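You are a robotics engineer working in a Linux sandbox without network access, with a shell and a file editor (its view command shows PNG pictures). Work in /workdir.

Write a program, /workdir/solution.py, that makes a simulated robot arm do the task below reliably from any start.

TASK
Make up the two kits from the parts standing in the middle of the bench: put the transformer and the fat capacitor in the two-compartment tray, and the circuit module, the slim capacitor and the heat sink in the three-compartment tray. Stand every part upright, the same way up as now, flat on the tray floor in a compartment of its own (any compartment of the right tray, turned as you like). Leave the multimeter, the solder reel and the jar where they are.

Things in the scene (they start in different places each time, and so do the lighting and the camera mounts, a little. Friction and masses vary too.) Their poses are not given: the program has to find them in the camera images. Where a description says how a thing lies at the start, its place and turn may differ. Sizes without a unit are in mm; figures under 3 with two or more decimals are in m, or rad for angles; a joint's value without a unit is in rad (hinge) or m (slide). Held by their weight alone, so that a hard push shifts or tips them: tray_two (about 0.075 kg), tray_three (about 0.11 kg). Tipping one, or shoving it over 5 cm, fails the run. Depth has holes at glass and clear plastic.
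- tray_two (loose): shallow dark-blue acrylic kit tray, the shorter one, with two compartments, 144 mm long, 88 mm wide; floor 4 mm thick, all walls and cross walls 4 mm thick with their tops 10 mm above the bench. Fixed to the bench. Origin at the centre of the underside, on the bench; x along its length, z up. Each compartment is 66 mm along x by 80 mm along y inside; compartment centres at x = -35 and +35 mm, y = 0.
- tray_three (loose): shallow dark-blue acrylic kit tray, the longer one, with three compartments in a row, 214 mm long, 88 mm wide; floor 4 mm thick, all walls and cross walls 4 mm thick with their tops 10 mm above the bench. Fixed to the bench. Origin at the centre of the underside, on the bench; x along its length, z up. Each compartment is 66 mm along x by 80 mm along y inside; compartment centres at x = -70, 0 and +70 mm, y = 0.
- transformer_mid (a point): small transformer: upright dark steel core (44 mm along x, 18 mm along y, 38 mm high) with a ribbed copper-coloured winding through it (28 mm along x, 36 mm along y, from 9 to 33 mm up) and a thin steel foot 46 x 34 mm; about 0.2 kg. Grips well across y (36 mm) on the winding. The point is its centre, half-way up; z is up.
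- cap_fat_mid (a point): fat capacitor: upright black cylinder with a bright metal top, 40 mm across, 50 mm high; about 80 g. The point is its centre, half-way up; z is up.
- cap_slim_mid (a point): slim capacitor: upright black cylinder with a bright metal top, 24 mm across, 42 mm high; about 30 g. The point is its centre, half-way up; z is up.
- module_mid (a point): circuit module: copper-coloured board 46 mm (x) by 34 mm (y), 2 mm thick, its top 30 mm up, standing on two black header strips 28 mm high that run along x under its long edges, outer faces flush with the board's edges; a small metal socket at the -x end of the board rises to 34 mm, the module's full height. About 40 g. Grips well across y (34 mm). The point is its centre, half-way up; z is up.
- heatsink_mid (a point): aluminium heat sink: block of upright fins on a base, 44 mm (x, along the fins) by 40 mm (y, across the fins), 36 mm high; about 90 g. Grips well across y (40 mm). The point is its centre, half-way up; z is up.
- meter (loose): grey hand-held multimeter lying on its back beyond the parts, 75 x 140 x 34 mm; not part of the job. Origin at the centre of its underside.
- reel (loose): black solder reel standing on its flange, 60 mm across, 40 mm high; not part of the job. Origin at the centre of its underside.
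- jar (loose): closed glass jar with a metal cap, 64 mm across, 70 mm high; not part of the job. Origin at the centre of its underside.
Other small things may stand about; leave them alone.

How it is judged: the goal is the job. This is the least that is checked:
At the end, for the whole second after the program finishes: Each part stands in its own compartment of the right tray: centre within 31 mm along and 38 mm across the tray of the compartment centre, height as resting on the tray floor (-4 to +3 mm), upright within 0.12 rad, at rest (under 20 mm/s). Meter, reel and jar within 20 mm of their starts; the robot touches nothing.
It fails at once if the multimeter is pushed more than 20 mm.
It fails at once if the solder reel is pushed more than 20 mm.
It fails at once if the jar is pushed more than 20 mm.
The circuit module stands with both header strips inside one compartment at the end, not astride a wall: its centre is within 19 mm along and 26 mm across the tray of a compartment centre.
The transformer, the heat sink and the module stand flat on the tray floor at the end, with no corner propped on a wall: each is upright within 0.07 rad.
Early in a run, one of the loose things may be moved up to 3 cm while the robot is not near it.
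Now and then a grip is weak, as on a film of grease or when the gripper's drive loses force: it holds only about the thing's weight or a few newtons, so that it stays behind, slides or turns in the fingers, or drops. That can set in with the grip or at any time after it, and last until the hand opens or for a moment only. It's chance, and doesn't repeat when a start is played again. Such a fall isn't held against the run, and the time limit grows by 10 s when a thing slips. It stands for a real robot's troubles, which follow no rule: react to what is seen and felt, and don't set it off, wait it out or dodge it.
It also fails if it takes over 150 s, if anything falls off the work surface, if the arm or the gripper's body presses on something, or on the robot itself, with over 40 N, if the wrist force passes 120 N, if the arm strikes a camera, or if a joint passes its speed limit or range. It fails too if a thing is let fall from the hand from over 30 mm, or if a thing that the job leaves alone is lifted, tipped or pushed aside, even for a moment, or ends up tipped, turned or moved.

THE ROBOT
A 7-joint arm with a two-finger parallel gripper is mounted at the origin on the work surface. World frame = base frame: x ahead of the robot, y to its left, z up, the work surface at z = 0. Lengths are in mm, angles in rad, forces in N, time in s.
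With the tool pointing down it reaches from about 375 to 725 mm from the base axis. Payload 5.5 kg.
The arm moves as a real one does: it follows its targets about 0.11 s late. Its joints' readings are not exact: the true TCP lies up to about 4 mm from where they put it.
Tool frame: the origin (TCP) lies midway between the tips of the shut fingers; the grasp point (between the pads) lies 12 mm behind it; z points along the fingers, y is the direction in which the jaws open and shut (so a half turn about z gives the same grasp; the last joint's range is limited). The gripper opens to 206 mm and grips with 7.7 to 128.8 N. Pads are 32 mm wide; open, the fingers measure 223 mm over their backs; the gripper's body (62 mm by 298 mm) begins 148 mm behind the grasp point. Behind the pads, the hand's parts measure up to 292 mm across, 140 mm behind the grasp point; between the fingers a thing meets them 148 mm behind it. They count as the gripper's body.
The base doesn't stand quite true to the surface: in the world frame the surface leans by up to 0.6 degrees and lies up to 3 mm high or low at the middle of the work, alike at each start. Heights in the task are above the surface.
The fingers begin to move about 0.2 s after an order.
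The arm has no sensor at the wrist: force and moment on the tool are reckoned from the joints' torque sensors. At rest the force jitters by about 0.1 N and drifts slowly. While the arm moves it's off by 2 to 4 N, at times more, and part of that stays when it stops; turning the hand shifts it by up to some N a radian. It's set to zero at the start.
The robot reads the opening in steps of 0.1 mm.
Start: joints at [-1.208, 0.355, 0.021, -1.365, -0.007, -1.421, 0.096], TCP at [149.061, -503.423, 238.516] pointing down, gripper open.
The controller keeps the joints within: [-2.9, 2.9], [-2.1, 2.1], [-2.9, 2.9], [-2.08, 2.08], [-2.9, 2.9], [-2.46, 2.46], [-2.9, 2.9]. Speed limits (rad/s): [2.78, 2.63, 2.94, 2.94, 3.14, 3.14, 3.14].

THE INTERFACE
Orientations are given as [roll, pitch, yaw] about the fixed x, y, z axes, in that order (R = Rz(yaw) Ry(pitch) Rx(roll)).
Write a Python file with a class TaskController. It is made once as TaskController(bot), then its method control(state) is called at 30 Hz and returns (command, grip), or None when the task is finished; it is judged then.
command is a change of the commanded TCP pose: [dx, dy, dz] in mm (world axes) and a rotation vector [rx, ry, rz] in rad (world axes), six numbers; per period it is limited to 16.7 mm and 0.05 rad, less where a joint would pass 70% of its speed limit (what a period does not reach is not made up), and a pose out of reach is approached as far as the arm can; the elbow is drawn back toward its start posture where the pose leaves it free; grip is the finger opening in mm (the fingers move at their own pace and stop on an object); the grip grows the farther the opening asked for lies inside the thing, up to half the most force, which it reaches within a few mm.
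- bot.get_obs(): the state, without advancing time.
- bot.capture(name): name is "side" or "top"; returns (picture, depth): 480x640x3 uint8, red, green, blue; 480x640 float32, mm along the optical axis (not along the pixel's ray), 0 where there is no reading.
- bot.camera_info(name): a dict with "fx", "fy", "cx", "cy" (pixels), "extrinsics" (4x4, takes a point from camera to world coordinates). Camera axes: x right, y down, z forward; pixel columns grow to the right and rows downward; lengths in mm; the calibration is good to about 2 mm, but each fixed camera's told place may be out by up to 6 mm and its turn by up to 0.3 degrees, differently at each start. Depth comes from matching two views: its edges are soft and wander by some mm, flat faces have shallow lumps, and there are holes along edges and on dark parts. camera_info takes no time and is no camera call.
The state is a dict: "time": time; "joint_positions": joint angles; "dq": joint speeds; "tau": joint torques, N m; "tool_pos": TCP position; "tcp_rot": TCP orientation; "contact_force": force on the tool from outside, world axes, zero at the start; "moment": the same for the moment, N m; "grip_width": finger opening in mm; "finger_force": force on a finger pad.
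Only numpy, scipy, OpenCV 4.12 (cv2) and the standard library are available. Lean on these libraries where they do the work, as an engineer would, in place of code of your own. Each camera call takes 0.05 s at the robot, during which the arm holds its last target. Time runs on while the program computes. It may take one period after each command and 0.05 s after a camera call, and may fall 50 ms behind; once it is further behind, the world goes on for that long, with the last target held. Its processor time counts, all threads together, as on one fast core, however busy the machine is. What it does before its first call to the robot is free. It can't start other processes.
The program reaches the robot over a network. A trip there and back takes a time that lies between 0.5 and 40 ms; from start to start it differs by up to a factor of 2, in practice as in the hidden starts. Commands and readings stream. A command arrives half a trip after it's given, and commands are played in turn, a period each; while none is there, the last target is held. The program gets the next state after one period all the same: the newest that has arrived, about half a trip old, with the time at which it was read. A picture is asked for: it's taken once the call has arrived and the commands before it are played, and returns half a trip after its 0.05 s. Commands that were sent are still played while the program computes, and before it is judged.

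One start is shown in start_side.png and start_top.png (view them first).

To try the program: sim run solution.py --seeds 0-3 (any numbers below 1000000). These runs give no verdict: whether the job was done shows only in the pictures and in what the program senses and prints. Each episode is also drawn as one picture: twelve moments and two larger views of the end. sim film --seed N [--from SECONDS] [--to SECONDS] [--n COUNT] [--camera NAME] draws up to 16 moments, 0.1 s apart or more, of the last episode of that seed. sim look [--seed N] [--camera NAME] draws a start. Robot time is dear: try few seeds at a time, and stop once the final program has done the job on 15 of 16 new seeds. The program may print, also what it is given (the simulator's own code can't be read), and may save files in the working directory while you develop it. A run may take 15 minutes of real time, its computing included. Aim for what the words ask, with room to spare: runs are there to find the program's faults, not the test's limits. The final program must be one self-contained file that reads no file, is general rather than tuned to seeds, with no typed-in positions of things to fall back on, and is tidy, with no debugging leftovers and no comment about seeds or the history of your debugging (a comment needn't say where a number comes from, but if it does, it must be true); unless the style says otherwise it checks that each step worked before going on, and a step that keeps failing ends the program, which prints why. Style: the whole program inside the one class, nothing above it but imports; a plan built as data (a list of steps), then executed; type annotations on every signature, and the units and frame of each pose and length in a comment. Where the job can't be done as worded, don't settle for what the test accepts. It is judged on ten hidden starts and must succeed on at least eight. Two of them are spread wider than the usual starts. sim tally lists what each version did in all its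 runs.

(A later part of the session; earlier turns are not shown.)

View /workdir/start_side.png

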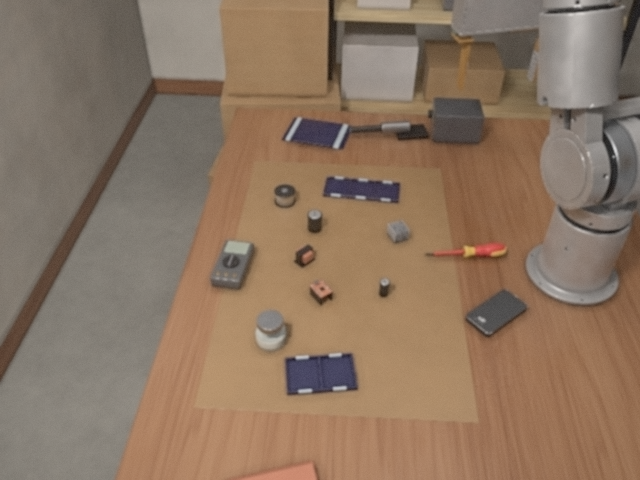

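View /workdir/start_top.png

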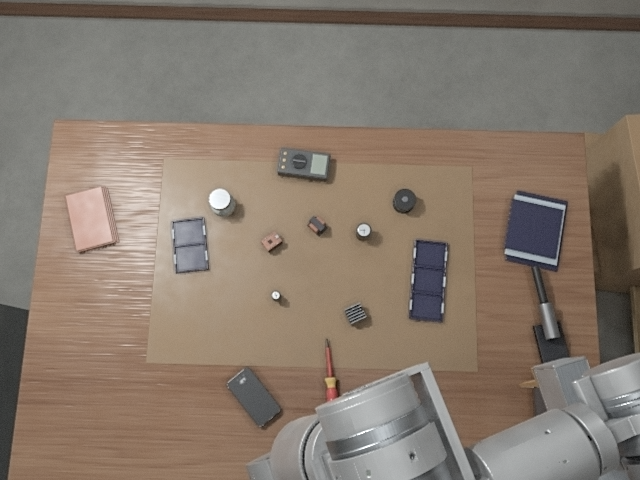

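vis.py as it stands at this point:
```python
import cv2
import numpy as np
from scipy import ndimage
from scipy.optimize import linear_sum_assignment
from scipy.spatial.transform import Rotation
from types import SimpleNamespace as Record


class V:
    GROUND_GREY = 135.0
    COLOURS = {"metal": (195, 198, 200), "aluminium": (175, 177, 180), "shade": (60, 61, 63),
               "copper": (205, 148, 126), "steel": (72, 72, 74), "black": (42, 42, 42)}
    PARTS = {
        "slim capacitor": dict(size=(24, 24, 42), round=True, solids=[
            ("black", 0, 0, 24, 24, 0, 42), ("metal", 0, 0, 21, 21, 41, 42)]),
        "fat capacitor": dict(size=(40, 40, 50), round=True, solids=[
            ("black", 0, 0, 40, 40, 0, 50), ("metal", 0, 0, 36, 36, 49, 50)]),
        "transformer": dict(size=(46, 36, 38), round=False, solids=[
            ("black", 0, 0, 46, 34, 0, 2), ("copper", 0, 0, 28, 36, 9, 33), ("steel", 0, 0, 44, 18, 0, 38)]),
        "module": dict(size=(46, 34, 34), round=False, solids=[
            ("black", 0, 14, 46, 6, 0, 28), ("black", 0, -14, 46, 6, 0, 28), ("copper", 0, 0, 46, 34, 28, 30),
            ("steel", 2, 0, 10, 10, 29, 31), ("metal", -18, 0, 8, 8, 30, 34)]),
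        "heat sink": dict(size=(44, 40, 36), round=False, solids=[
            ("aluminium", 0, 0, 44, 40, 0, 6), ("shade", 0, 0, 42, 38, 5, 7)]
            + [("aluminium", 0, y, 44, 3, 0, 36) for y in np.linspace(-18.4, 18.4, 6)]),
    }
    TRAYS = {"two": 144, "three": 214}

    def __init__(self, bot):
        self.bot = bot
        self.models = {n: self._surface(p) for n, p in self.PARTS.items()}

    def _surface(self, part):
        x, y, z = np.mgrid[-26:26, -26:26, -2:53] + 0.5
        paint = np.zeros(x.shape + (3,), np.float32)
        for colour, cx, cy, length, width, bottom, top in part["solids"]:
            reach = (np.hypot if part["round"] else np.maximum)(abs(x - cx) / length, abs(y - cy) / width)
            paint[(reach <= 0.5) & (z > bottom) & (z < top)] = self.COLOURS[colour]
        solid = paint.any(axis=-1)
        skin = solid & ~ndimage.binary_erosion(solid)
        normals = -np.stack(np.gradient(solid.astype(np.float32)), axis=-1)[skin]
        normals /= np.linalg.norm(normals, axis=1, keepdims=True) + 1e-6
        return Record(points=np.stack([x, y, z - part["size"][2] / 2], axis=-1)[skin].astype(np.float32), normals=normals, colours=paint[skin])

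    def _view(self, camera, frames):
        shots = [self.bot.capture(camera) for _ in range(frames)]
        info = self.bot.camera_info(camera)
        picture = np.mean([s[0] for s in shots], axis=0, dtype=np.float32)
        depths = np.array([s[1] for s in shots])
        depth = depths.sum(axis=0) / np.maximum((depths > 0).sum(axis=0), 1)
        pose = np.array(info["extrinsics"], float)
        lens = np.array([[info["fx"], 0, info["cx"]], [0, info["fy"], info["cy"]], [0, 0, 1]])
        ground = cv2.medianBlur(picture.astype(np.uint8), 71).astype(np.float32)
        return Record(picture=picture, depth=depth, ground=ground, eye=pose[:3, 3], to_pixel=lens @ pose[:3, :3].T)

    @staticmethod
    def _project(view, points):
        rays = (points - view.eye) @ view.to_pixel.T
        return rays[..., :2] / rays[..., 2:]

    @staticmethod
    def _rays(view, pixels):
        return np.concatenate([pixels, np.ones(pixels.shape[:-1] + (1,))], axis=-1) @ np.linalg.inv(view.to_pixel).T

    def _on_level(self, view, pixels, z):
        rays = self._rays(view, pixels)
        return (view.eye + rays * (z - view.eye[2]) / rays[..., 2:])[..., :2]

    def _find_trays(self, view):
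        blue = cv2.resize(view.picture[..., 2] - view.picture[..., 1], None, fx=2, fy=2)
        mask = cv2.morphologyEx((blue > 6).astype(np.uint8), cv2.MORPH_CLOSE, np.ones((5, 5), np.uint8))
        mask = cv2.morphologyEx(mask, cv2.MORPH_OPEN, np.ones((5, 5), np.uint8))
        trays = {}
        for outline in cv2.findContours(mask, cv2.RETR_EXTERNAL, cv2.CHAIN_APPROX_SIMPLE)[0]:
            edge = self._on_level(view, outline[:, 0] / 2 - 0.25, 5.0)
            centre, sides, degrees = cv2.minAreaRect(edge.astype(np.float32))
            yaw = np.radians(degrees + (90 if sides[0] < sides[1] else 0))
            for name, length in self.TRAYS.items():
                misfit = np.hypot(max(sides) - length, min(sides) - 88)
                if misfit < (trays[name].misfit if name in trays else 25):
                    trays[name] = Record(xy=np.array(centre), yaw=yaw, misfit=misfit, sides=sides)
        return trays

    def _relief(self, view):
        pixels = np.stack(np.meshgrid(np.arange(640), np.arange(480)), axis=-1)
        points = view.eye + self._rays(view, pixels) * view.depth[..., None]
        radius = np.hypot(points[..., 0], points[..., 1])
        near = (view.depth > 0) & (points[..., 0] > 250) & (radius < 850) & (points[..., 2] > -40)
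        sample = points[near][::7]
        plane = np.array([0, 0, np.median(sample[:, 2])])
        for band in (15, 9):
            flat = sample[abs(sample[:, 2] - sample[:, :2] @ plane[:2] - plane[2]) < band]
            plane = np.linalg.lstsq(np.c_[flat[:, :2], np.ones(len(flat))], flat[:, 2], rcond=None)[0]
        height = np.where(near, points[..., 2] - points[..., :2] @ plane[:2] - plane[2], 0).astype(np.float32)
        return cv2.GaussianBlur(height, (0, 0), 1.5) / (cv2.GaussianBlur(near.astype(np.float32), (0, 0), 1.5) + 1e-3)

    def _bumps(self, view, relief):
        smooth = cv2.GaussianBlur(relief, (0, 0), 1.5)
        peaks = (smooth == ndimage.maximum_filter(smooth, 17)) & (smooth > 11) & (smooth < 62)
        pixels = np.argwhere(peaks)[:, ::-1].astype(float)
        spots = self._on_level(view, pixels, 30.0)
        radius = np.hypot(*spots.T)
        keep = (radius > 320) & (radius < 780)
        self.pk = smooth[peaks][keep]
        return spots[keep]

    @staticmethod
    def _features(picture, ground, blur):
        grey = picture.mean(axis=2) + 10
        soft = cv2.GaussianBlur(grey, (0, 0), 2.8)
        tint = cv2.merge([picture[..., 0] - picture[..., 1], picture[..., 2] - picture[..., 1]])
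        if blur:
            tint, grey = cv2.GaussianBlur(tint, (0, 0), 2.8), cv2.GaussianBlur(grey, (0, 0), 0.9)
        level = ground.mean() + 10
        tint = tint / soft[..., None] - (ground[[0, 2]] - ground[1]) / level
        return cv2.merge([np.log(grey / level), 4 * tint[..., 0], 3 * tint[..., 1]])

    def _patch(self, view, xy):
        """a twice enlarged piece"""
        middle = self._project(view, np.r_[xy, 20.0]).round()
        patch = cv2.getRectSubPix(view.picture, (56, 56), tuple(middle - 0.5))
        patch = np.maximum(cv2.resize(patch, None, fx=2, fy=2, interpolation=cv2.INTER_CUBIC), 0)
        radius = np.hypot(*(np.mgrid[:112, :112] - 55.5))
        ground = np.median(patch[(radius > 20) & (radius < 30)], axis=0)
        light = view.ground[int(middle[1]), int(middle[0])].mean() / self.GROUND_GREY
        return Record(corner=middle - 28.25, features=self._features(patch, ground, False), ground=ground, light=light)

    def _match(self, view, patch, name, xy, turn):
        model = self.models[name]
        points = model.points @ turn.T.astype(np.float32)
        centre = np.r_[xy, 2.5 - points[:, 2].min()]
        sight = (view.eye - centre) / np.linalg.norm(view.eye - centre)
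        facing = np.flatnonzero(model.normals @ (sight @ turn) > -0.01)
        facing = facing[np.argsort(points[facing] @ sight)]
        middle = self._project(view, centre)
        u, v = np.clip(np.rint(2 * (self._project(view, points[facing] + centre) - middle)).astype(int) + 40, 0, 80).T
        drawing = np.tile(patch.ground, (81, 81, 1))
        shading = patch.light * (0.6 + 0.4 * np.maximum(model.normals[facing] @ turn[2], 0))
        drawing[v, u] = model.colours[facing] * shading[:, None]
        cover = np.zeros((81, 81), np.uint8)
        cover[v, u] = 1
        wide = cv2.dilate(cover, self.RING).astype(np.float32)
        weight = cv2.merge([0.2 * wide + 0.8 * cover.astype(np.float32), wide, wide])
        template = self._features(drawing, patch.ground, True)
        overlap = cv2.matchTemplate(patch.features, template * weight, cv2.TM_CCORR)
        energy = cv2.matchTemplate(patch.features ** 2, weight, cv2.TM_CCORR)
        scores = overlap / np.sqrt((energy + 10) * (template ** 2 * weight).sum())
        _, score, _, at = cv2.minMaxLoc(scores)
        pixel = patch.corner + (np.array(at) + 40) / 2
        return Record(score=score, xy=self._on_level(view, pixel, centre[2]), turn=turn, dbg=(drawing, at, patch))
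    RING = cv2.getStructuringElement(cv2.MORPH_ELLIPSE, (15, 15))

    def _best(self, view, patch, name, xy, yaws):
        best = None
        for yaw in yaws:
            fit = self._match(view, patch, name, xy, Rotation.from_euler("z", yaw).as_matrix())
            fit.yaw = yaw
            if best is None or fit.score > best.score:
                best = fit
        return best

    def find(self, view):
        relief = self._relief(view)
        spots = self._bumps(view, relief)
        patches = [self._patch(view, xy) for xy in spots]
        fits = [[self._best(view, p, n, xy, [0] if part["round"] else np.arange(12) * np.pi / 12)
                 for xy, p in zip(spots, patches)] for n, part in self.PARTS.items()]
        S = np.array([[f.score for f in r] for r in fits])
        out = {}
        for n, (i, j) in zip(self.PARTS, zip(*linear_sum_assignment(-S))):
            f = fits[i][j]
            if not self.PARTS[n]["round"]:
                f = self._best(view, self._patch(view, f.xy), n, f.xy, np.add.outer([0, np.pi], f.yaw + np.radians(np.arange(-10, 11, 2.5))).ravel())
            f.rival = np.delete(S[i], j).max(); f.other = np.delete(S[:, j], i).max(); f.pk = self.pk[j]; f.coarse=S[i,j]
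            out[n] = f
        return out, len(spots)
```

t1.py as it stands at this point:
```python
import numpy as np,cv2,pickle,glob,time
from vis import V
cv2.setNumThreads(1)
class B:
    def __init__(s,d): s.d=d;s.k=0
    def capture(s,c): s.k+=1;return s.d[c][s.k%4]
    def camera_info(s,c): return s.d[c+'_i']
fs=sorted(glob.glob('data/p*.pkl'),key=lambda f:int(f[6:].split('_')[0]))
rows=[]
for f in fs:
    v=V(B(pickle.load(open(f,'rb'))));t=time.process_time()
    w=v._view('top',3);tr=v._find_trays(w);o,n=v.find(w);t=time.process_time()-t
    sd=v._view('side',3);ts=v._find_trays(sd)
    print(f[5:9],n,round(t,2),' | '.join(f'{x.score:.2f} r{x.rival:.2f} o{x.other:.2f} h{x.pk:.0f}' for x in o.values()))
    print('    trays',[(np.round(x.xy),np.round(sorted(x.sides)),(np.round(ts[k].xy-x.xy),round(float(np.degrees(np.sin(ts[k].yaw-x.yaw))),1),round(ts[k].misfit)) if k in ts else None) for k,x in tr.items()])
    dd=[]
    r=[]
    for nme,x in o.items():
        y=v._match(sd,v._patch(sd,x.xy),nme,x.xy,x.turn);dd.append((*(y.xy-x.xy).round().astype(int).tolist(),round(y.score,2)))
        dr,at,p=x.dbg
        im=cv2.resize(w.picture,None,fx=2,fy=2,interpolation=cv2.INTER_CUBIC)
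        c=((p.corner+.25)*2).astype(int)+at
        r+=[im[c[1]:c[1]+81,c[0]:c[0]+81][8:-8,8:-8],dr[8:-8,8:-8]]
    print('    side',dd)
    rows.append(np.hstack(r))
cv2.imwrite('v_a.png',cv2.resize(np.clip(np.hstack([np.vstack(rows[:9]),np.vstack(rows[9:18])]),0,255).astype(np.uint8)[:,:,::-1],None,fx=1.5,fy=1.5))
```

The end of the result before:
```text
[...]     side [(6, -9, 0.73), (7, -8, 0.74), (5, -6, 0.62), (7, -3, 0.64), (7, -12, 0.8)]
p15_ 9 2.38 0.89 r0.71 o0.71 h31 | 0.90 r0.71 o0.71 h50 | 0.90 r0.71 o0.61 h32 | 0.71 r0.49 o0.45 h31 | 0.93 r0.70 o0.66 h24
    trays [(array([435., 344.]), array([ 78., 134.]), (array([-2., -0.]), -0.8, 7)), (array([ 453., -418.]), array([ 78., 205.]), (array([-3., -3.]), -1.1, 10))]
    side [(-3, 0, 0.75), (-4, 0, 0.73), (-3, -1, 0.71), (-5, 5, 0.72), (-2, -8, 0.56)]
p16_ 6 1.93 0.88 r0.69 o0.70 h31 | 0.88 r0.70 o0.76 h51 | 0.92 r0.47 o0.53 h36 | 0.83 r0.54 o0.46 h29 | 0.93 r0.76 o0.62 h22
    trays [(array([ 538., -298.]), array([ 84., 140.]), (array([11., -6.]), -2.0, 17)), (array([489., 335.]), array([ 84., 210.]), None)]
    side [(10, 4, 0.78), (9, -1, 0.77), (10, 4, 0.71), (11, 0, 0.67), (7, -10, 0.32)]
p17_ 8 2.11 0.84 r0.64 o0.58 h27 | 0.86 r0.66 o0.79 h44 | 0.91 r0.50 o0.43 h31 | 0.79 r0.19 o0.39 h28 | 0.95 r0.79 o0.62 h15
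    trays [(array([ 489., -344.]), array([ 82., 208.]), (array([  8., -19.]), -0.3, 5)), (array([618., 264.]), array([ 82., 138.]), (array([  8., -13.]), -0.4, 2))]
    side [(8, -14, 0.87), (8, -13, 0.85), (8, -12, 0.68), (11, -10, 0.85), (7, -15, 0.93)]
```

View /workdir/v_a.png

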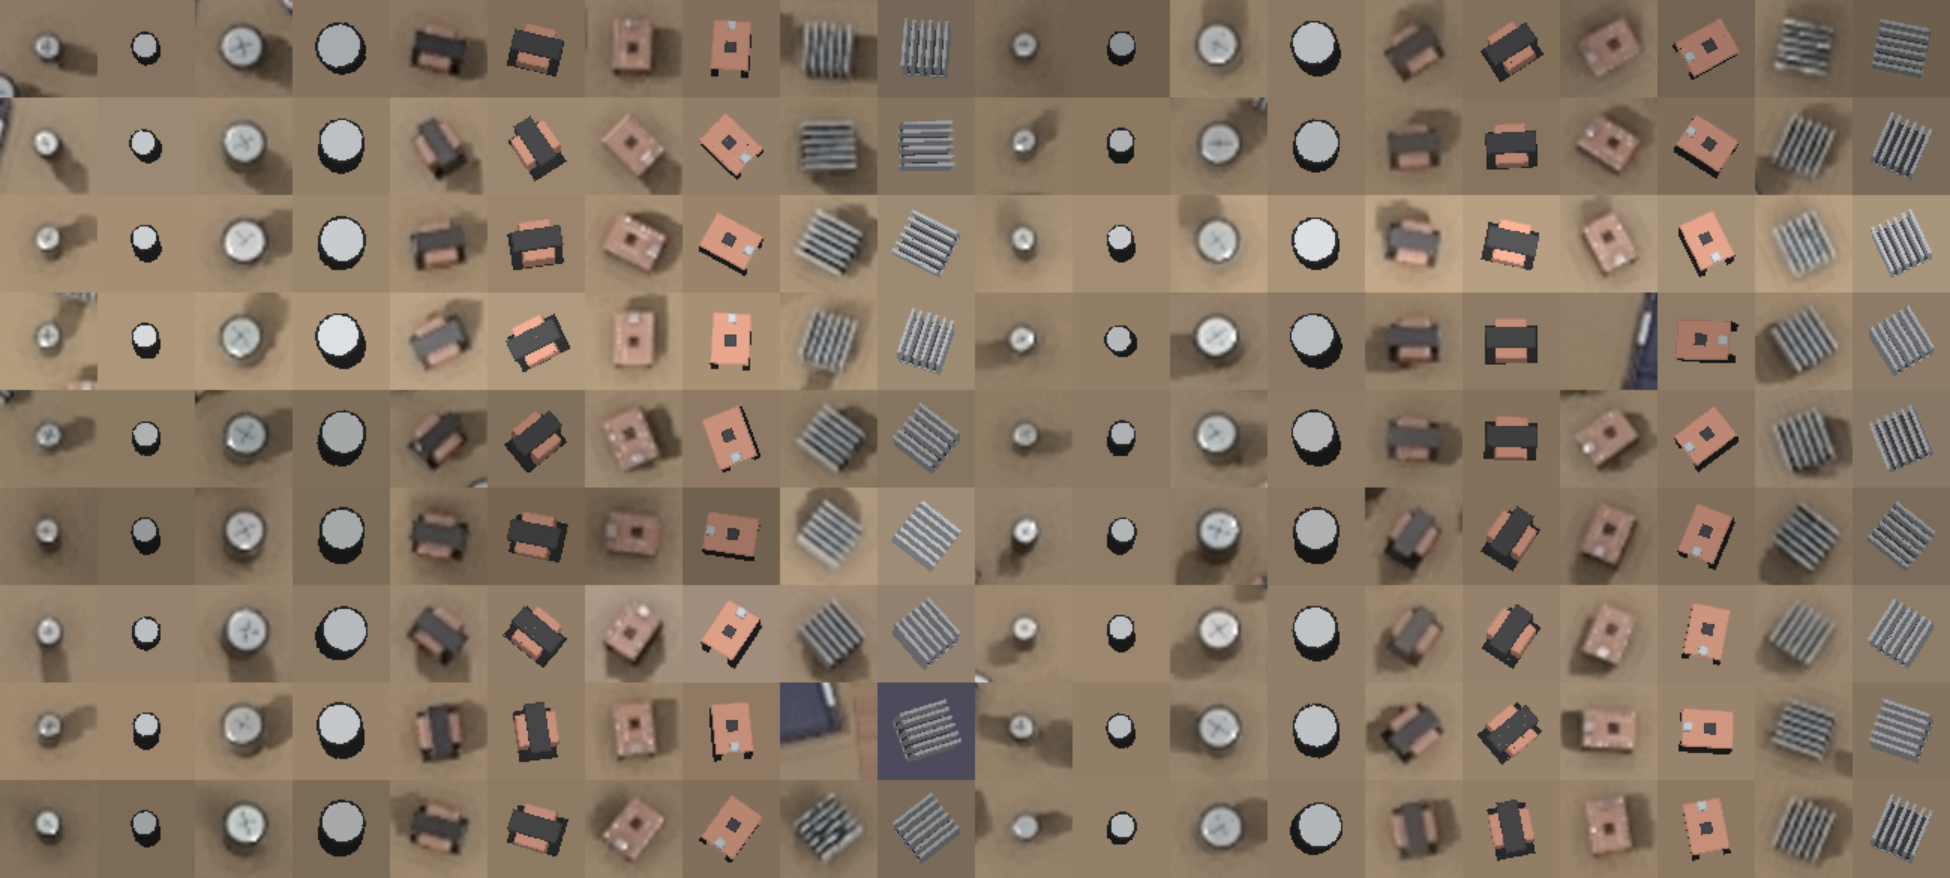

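```bash
cd /workdir; python3 - <<'E'
s=open('vis.py').read()
a=s.index("    def _bumps");b=s.index("    @staticmethod\n    def _features")
s=s[:a]+'''    def _spots(self, view, relief):
        local = cv2.medianBlur(view.picture.astype(np.uint8), 29).astype(np.float32)
        tint = view.picture / view.picture.mean(axis=2, keepdims=True) - local / local.mean(axis=2, keepdims=True)
        odd = np.linalg.norm(tint, axis=2) * (view.picture[..., 2] - view.picture[..., 1] < 12)
        spots = []
        s.pk=[]
        for field, least in ((cv2.GaussianBlur(relief, (0, 0), 1.5), 14), (cv2.GaussianBlur(odd, (0, 0), 3.5), 0.05)):
            peaks = (field == cv2.dilate(field, np.ones((15, 15), np.uint8))) & (field > least) & (relief < 62)
            for xy in self._on_level(view, np.argwhere(peaks)[:, ::-1], 30.0):
                if xy[0] > 300 and 340 < np.hypot(*xy) < 760 and all(np.hypot(*(xy - other)) > 12 for other in spots):
                    spots.append(xy)
        return spots

'''.replace("        s.pk=[]\n","")+s[b:]
a=s.index("    def find(")
s=s[:a]+'''    def find(self, view):
        relief = self._relief(view)
        spots = self._spots(view, relief)
        patches = [self._patch(view, xy) for xy in spots]
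        fits = [(n,self._best(view, p, n, xy, [0] if part["round"] else np.arange(12) * np.pi / 12))
                 for xy, p in zip(spots, patches) for n, part in self.PARTS.items()]
        out = {}
        for n,f in sorted(fits,key=lambda x:-x[1].score):
            if n in out or any(np.hypot(*(f.xy-o.xy))<25 for o in out.values()): continue
            c=f.score
            f = self._best(view, self._patch(view, f.xy), n, f.xy, [0] if self.PARTS[n]["round"] else np.add.outer([0, np.pi], f.yaw + np.radians(np.arange(-9, 11, 3))).ravel())
            f.rival = max(g.score for m,g in fits if m==n and np.hypot(*(f.xy-g.xy))>25); f.other = max(g.score for m,g in fits if m!=n and np.hypot(*(f.xy-g.xy))<25); f.pk=c*100
            out[n] = f
        return {n:out[n] for n in self.PARTS}, len(spots)
'''
s=s.replace('0, 0, 21, 21, 41','0, 0, 18, 18, 41').replace('0, 0, 36, 36, 49','0, 0, 32, 32, 49').replace('"black": (42, 42, 42)','"black": (55, 55, 55)').replace('"copper": (205, 148, 126)','"copper": (190, 140, 120)').replace('"steel": (72, 72, 74)','"steel": (80, 80, 82)')
s=s.replace('points=np.stack([x, y, z - part["size"][2] / 2], axis=-1)[skin].astype(np.float32)','points=(np.stack([x, y, z - part["size"][2] / 2], axis=-1)[skin]-0.5*normals).astype(np.float32)')
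s=s.replace('(0, 0), 0.9)','(0, 0), 1.1)')
open('vis.py','w').write(s)
E
OMP_NUM_THREADS=1 OPENBLAS_NUM_THREADS=1 python3 t1.py | grep ^p
```

View /workdir/v_a.png

```text
p0_2 25 5.86 0.89 r0.72 o0.69 h89 | 0.94 r0.74 o0.76 h95 | 0.91 r0.69 o0.48 h91 | 0.82 r0.76 o0.39 h78 | 0.92 r0.85 o0.71 h91
p1_2 22 5.19 0.90 r0.69 o0.69 h90 | 0.92 r0.72 o0.76 h92 | 0.90 r0.68 o0.67 h90 | 0.85 r0.75 o0.26 h85 | 0.94 r0.81 o0.72 h92
p2_2 22 5.36 0.86 r0.65 o0.70 h86 | 0.92 r0.70 o0.76 h91 | 0.92 r0.68 o0.52 h90 | 0.78 r0.75 o0.36 h76 | 0.93 r0.84 o0.70 h92
p3_2 20 5.03 0.86 r0.66 o0.66 h86 | 0.88 r0.72 o0.81 h88 | 0.92 r0.63 o0.64 h91 | 0.84 r0.43 o0.38 h80 | 0.95 r0.83 o0.65 h93
p4_2 25 6.33 0.85 r0.66 o0.68 h86 | 0.90 r0.72 o0.80 h90 | 0.89 r0.62 o0.54 h88 | 0.75 r0.69 o0.43 h74 | 0.93 r0.83 o0.72 h93
p5_3 17 3.96 0.88 r0.70 o0.70 h89 | 0.91 r0.71 o0.76 h91 | 0.93 r0.62 o0.60 h91 | 0.85 r0.63 o0.34 h78 | 0.94 r0.81 o0.62 h93
p6_2 25 6.38 0.90 r0.72 o0.70 h90 | 0.94 r0.71 o0.77 h94 | 0.92 r0.70 o0.57 h91 | 0.80 r0.75 o0.46 h80 | 0.89 r0.81 o0.71 h89
p7_2 17 4.33 0.89 r0.70 o0.71 h89 | 0.91 r0.71 o0.79 h91 | 0.91 r0.64 o0.52 h90 | 0.79 r0.71 o0.23 h78 | 0.93 r0.84 o0.67 h92
p8_2 19 4.78 0.87 r0.66 o0.71 h87 | 0.90 r0.71 o0.77 h90 | 0.92 r0.57 o0.45 h91 | 0.82 r0.69 o0.22 h72 | 0.91 r0.81 o0.66 h90
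p9_2 17 4.37 0.86 r0.64 o0.67 h86 | 0.89 r0.69 o0.80 h89 | 0.90 r0.60 o0.43 h89 | 0.82 r0.46 o0.15 h72 | 0.93 r0.80 o0.69 h91
p10_ 18 4.6 0.86 r0.66 o0.69 h86 | 0.91 r0.74 o0.81 h91 | 0.92 r0.62 o0.46 h91 | 0.81 r0.40 o0.37 h72 | 0.94 r0.87 o0.61 h89
p11_ 22 5.74 0.88 r0.67 o0.68 h88 | 0.89 r0.73 o0.83 h89 | 0.93 r0.63 o0.55 h90 | 0.83 r0.63 o0.18 h83 | 0.97 r0.85 o0.69 h97
p12_ 22 5.38 0.87 r0.66 o0.67 h87 | 0.89 r0.72 o0.70 h88 | 0.92 r0.58 o0.53 h92 | 0.67 r0.67 o0.42 h67 | 0.93 r0.86 o0.71 h93
p13_ 20 5.22 0.87 r0.67 o0.71 h87 | 0.88 r0.71 o0.75 h88 | 0.93 r0.57 o0.52 h92 | 0.83 r0.48 o0.38 h73 | 0.93 r0.84 o0.68 h90
/workdir/vis.py:99: RuntimeWarning: invalid value encountered in divide
  tint = view.picture / view.picture.mean(axis=2, keepdims=True) - local / local.mean(axis=2, keepdims=True)
Traceback (most recent call last):
  File "/workdir/t1.py", line 12, in <module>
    w=v._view('top',3);tr=v._find_trays(w);o,n=v.find(w);t=time.process_time()-t
                                               ~~~~~~^^^
  File "/workdir/vis.py", line 175, in find
    f.rival = max(g.score for m,g in fits if m==n and np.hypot(*(f.xy-g.xy))>25); f.other = max(g.score for m,g in fits if m!=n and np.hypot(*(f.xy-g.xy))<25); f.pk=c*100
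                                                                                            ~~~^^^^^^^^^^^^^^^^^^^^^^^^^^^^^^^^^^^^^^^^^^^^^^^^^^^^^^^^^^^^^^^
ValueError: max() iterable argument is empty
```

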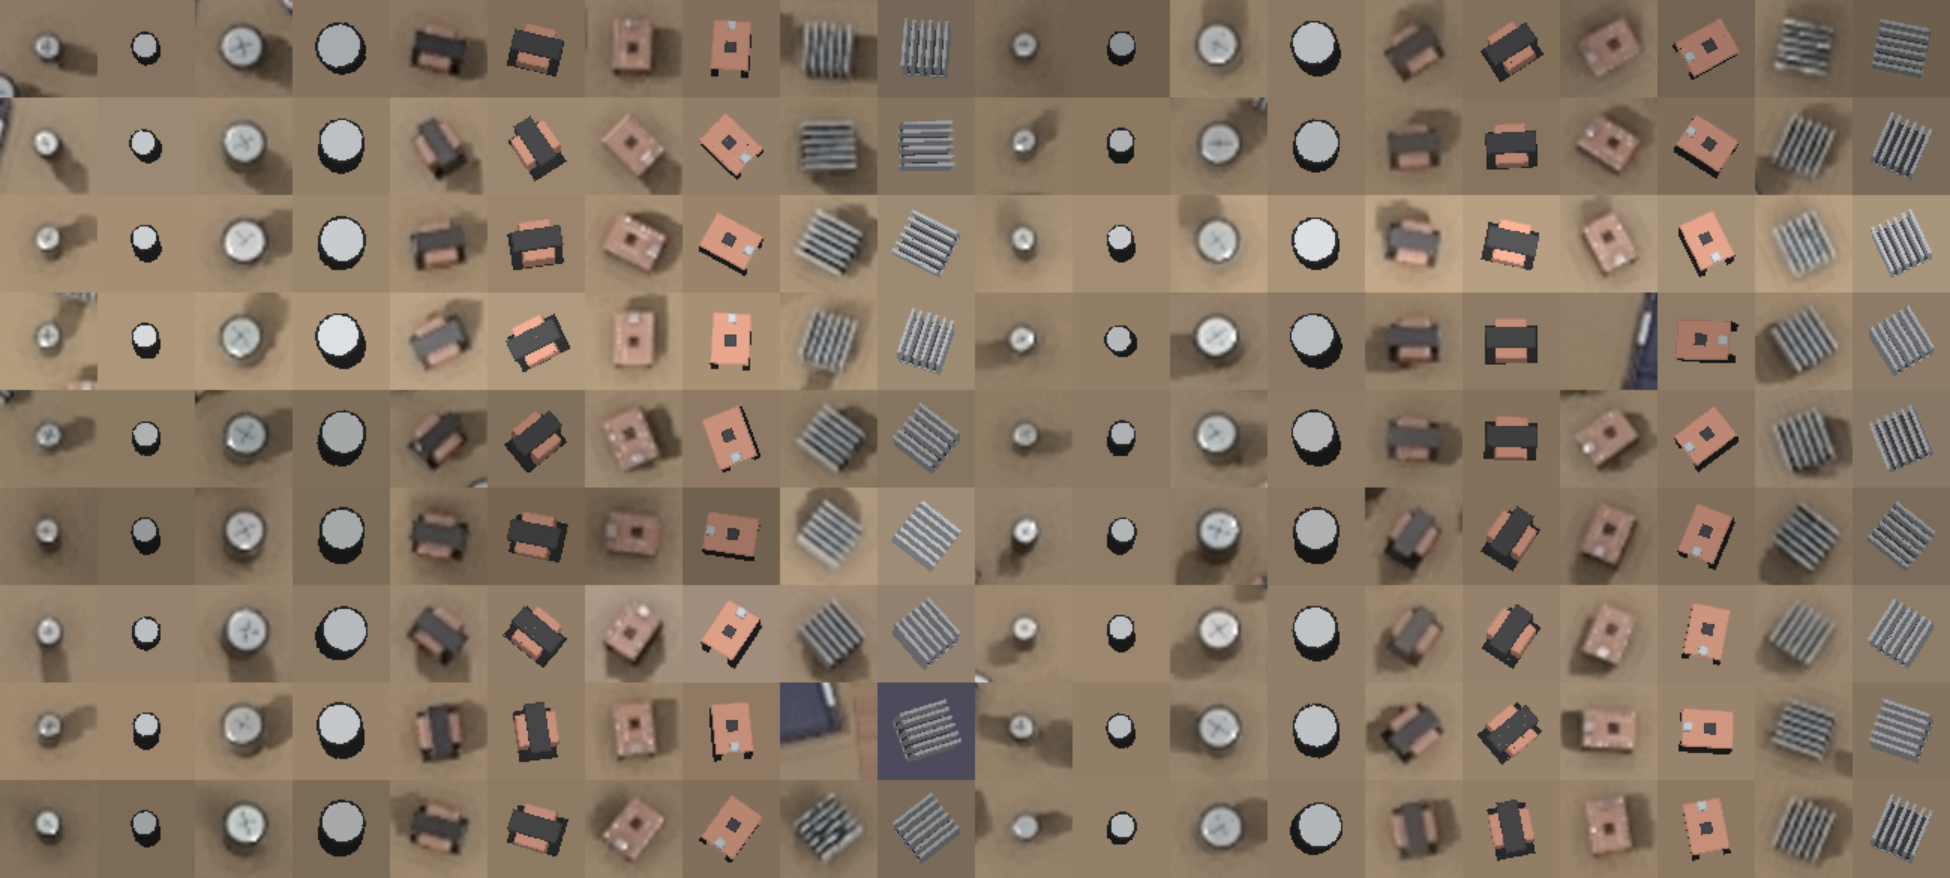

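```bash
cd /workdir; python3 - <<'E'
s=open('vis.py').read()
a=s.index("    @staticmethod\n    def _features")
s=s[:a]+'''    def _backdrop(self, view, trays):
        backdrop = view.ground.copy()
        for name, tray in trays.items():
            corners = cv2.boxPoints((tuple(tray.xy), (self.TRAYS[name], 88), np.degrees(tray.yaw)))
            pixels = self._project(view, np.c_[corners, np.full(4, 5.0)])
            cover = cv2.fillConvexPoly(np.zeros((480, 640), np.uint8), np.rint(pixels * 16).astype(np.int32), 1, shift=4) > 0
            inside = view.picture[cover]
            backdrop[cover] = np.median(inside[inside[:, 2] > inside[:, 1]], axis=0)
        view.backdrop = backdrop

    @staticmethod
    def _features(picture, blur):
        grey = picture @ np.full(3, 1 / 3, np.float32) + 10
        soft = cv2.GaussianBlur(grey, (15, 15), 2.8)
        red, green, blue = cv2.split(picture)
        red, blue = red - green, blue - green
        if blur:
            red, blue = cv2.GaussianBlur(red, (15, 15), 2.8), cv2.GaussianBlur(blue, (15, 15), 2.8)
            grey = cv2.GaussianBlur(grey, (5, 5), 1.1)
        return cv2.merge([np.log(grey), 4 * red / soft, 3 * blue / soft])

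    def _patch(self, view, xy):
        """a twice enlarged piece"""
        middle = self._project(view, np.r_[xy, 22.0]).round()
        picture, backdrop = (cv2.resize(cv2.getRectSubPix(image, (48, 48), tuple(middle - 0.5)), None, fx=2, fy=2, interpolation=cv2.INTER_CUBIC).clip(0)
                             for image in (view.picture, view.backdrop))
        plain = self._features(backdrop, True)
        light = view.ground[int(middle[1]), int(middle[0])].mean() / self.GROUND_GREY
        features = self._features(picture, False) - plain
        return Record(corner=middle - 24.25, features=features, squares=features**2, backdrop=backdrop[16:80, 16:80], plain=plain[16:80, 16:80], light=light)

    def _match(self, view, patch, name, xy, turn):
        model = self.models[name]
        points = model.points @ turn.T.astype(np.float32)
        centre = np.r_[xy, 2.5 - points[:, 2].min()]
        sight = (view.eye - centre) / np.linalg.norm(view.eye - centre)
        facing = np.flatnonzero(model.normals @ (sight @ turn) > -0.01)
        facing = facing[np.argsort(points[facing] @ sight)]
        middle = self._project(view, centre)
        u, v = np.clip(np.rint(2 * (self._project(view, points[facing] + centre) - middle)).astype(int) + 32, 0, 63).T
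        drawing = patch.backdrop.copy()
        shading = patch.light * (0.6 + 0.4 * np.maximum(model.normals[facing] @ turn[2], 0))
        drawing[v, u] = model.colours[facing] * shading[:, None]
        cover = np.zeros((64, 64), np.float32)
        cover[v, u] = 1
        wide = cv2.dilate(cover, self.RING)
        weight = cv2.merge([0.2 * wide + 0.8 * cover, wide, wide])
        template = self._features(drawing, True) - patch.plain
        overlap = cv2.matchTemplate(patch.features, template * weight, cv2.TM_CCORR)
        energy = cv2.matchTemplate(patch.squares, weight, cv2.TM_CCORR)
        scores = 2 * overlap / (energy + (template ** 2 * weight).sum())
        _, score, _, at = cv2.minMaxLoc(scores)
        pixel = patch.corner + (np.array(at) + 32) / 2
        return Record(score=score, xy=self._on_level(view, pixel, centre[2]), turn=turn, dbg=(drawing, at, patch))
    RING = cv2.getStructuringElement(cv2.MORPH_ELLIPSE, (15, 15))

    def _best(self, view, patch, name, xy, yaws):
        best = None
        for yaw in yaws:
            fit = self._match(view, patch, name, xy, Rotation.from_euler("z", yaw).as_matrix())
            fit.yaw = yaw
            if best is None or fit.score > best.score:
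                best = fit
        return best

    def find(self, view):
        self._backdrop(view, self._find_trays(view))
        relief = self._relief(view)
        spots = self._spots(view, relief)
        patches = [self._patch(view, xy) for xy in spots]
        fits=[]
        for n, part in self.PARTS.items():
            rough=sorted([self._best(view, p, n, xy, [0] if part["round"] else np.arange(3) * np.pi / 3) for xy, p in zip(spots, patches)],key=lambda f:-f.score)
            kept=[]
            for f in rough:
                if len(kept)<4 and all(np.hypot(*(f.xy-k.xy))>15 for k in kept): kept.append(f)
            fits+=[(n,self._best(view, self._patch(view,f.xy), n, f.xy, [0] if part["round"] else np.arange(12) * np.pi / 12)) for f in kept]
        out = {}
        for n,f in sorted(fits,key=lambda x:-x[1].score):
            if n in out or any(np.hypot(*(f.xy-o.xy))<25 for o in out.values()): continue
            c=f.score
            f = self._best(view, self._patch(view, f.xy), n, f.xy, [0] if self.PARTS[n]["round"] else np.add.outer([0, np.pi], f.yaw + np.radians(np.arange(-9, 11, 3))).ravel())
            f.rival = max([g.score for m,g in fits if m==n and np.hypot(*(f.xy-g.xy))>25]+[0]); f.other = max([g.score for m,g in fits if m!=n and np.hypot(*(f.xy-g.xy))<25]+[0]); f.pk=[m for m,g in fits if m==n].index(n)+[g is not None and np.hypot(*(f.xy-g.xy))<25 for m,g in fits if m==n].index(True)
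            out[n] = f
        return {n:out[n] for n in self.PARTS}, len(spots)
'''
s=s.replace("view.picture / view.picture.mean(axis=2, keepdims=True) - local / local.mean(axis=2, keepdims=True)","view.picture / (view.picture.mean(axis=2, keepdims=True)+10) - local / (local.mean(axis=2, keepdims=True)+10)")
open('vis.py','w').write(s)
s=open('t1.py').read()
s=s.replace("c[1]+81,c[0]:c[0]+81][8:-8,8:-8],dr[8:-8,8:-8]","c[1]+64,c[0]:c[0]+64],dr").replace("ts=v._find_trays(sd)","ts=v._find_trays(sd);v._backdrop(sd,ts)")
open('t1.py','w').write(s)
E
OMP_NUM_THREADS=1 OPENBLAS_NUM_THREADS=1 python3 t1.py | grep ^p
```

View /workdir/v_a.png

```text
p0_2 28 3.82 0.91 r0.68 o0.00 h0 | 0.95 r0.75 o0.68 h0 | 0.90 r0.72 o0.00 h0 | 0.84 r0.54 o0.00 h0 | 0.95 r0.82 o0.75 h0
p1_2 24 2.42 0.92 r0.69 o0.00 h0 | 0.91 r0.74 o0.78 h0 | 0.92 r0.69 o0.69 h0 | 0.85 r0.58 o0.00 h0 | 0.95 r0.78 o0.74 h0
p2_2 23 2.09 0.84 r0.65 o0.00 h0 | 0.91 r0.74 o0.77 h0 | 0.93 r0.71 o0.00 h0 | 0.77 r0.42 o0.00 h0 | 0.94 r0.82 o0.74 h0
p3_2 20 1.91 0.83 r0.67 o0.00 h0 | 0.86 r0.70 o0.81 h0 | 0.94 r0.74 o0.65 h0 | 0.83 r0.53 o0.00 h0 | 0.97 r0.81 o0.70 h0
p4_2 26 2.24 0.86 r0.66 o0.00 h0 | 0.89 r0.74 o0.80 h0 | 0.91 r0.65 o0.00 h0 | 0.76 r0.47 o0.00 h0 | 0.94 r0.81 o0.74 h0
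p5_3 18 1.69 0.88 r0.71 o0.00 h0 | 0.88 r0.73 o0.73 h0 | 0.94 r0.72 o0.61 h0 | 0.83 r0.57 o0.00 h0 | 0.95 r0.76 o0.67 h0
p6_2 28 2.32 0.92 r0.74 o0.00 h0 | 0.94 r0.76 o0.79 h0 | 0.93 r0.74 o0.00 h0 | 0.81 r0.48 o0.00 h0 | 0.92 r0.82 o0.74 h0
p7_2 18 1.85 0.86 r0.71 o0.52 h0 | 0.87 r0.70 o0.79 h0 | 0.92 r0.69 o0.31 h0 | 0.80 r0.43 o0.00 h0 | 0.94 r0.79 o0.70 h0
p8_2 22 2.2 0.89 r0.70 o0.00 h0 | 0.90 r0.74 o0.77 h0 | 0.94 r0.73 o0.00 h0 | 0.81 r0.45 o0.00 h0 | 0.92 r0.78 o0.71 h0
p9_2 20 2.04 0.86 r0.66 o0.00 h0 | 0.87 r0.75 o0.80 h0 | 0.90 r0.73 o0.00 h0 | 0.80 r0.60 o0.00 h0 | 0.95 r0.83 o0.71 h0
p10_ 20 2.13 0.84 r0.65 o0.00 h0 | 0.89 r0.74 o0.81 h0 | 0.92 r0.76 o0.00 h0 | 0.80 r0.49 o0.00 h0 | 0.96 r0.85 o0.00 h0
p11_ 23 2.41 0.85 r0.66 o0.00 h0 | 0.87 r0.73 o0.84 h0 | 0.94 r0.74 o0.00 h0 | 0.79 r0.63 o0.00 h0 | 0.98 r0.84 o0.70 h0
p12_ 23 2.27 0.88 r0.72 o0.00 h0 | 0.88 r0.75 o0.74 h0 | 0.93 r0.70 o0.00 h0 | 0.68 r0.61 o0.00 h0 | 0.95 r0.84 o0.75 h0
p13_ 22 2.15 0.86 r0.67 o0.00 h0 | 0.87 r0.72 o0.67 h0 | 0.94 r0.69 o0.18 h0 | 0.83 r0.42 o0.00 h0 | 0.95 r0.81 o0.72 h0
p14_ 24 2.29 0.89 r0.75 o0.00 h0 | 0.92 r0.80 o0.76 h0 | 0.91 r0.73 o0.75 h0 | 0.76 r0.44 o0.00 h0 | 0.94 r0.76 o0.00 h0
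p15_ 21 2.04 0.84 r0.69 o0.00 h0 | 0.89 r0.73 o0.68 h0 | 0.90 r0.77 o0.28 h0 | 0.68 r0.54 o0.00 h0 | 0.95 r0.81 o0.71 h0
p16_ 21 2.32 0.88 r0.72 o0.00 h0 | 0.90 r0.74 o0.80 h0 | 0.92 r0.72 o0.28 h0 | 0.80 r0.44 o0.00 h0 | 0.95 r0.80 o0.71 h0
p17_ 21 2.16 0.87 r0.63 o0.00 h0 | 0.90 r0.70 o0.81 h0 | 0.91 r0.65 o0.26 h0 | 0.82 r0.58 o0.00 h0 | 0.96 r0.81 o0.70 h0
```

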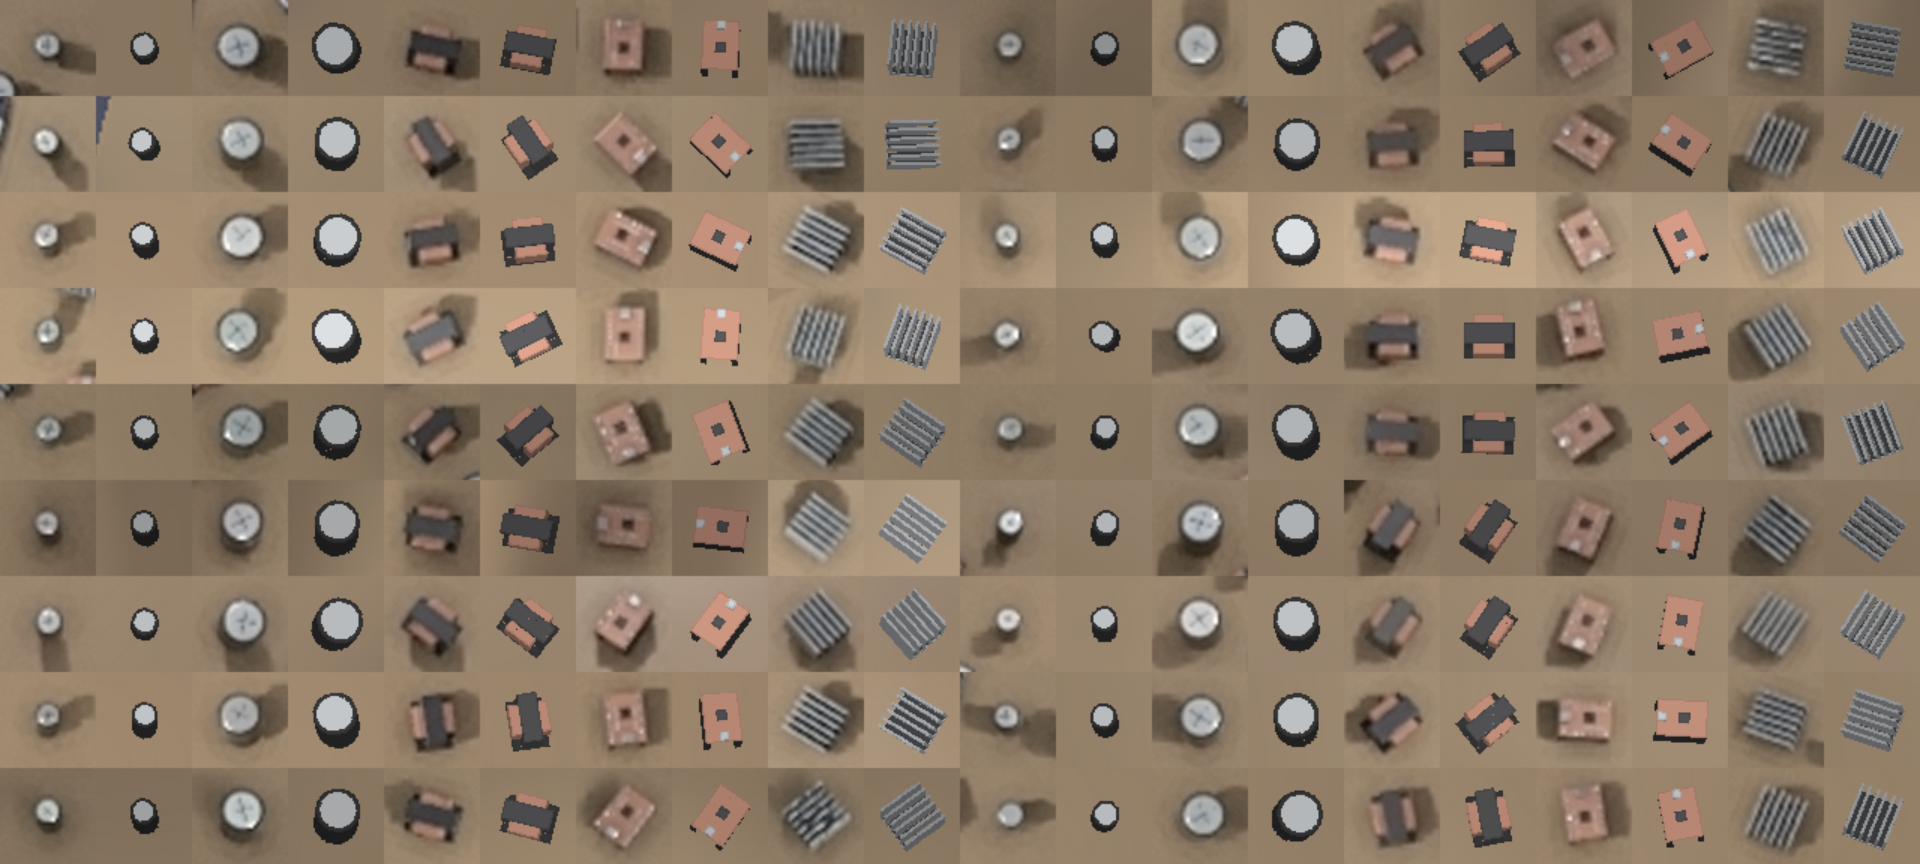

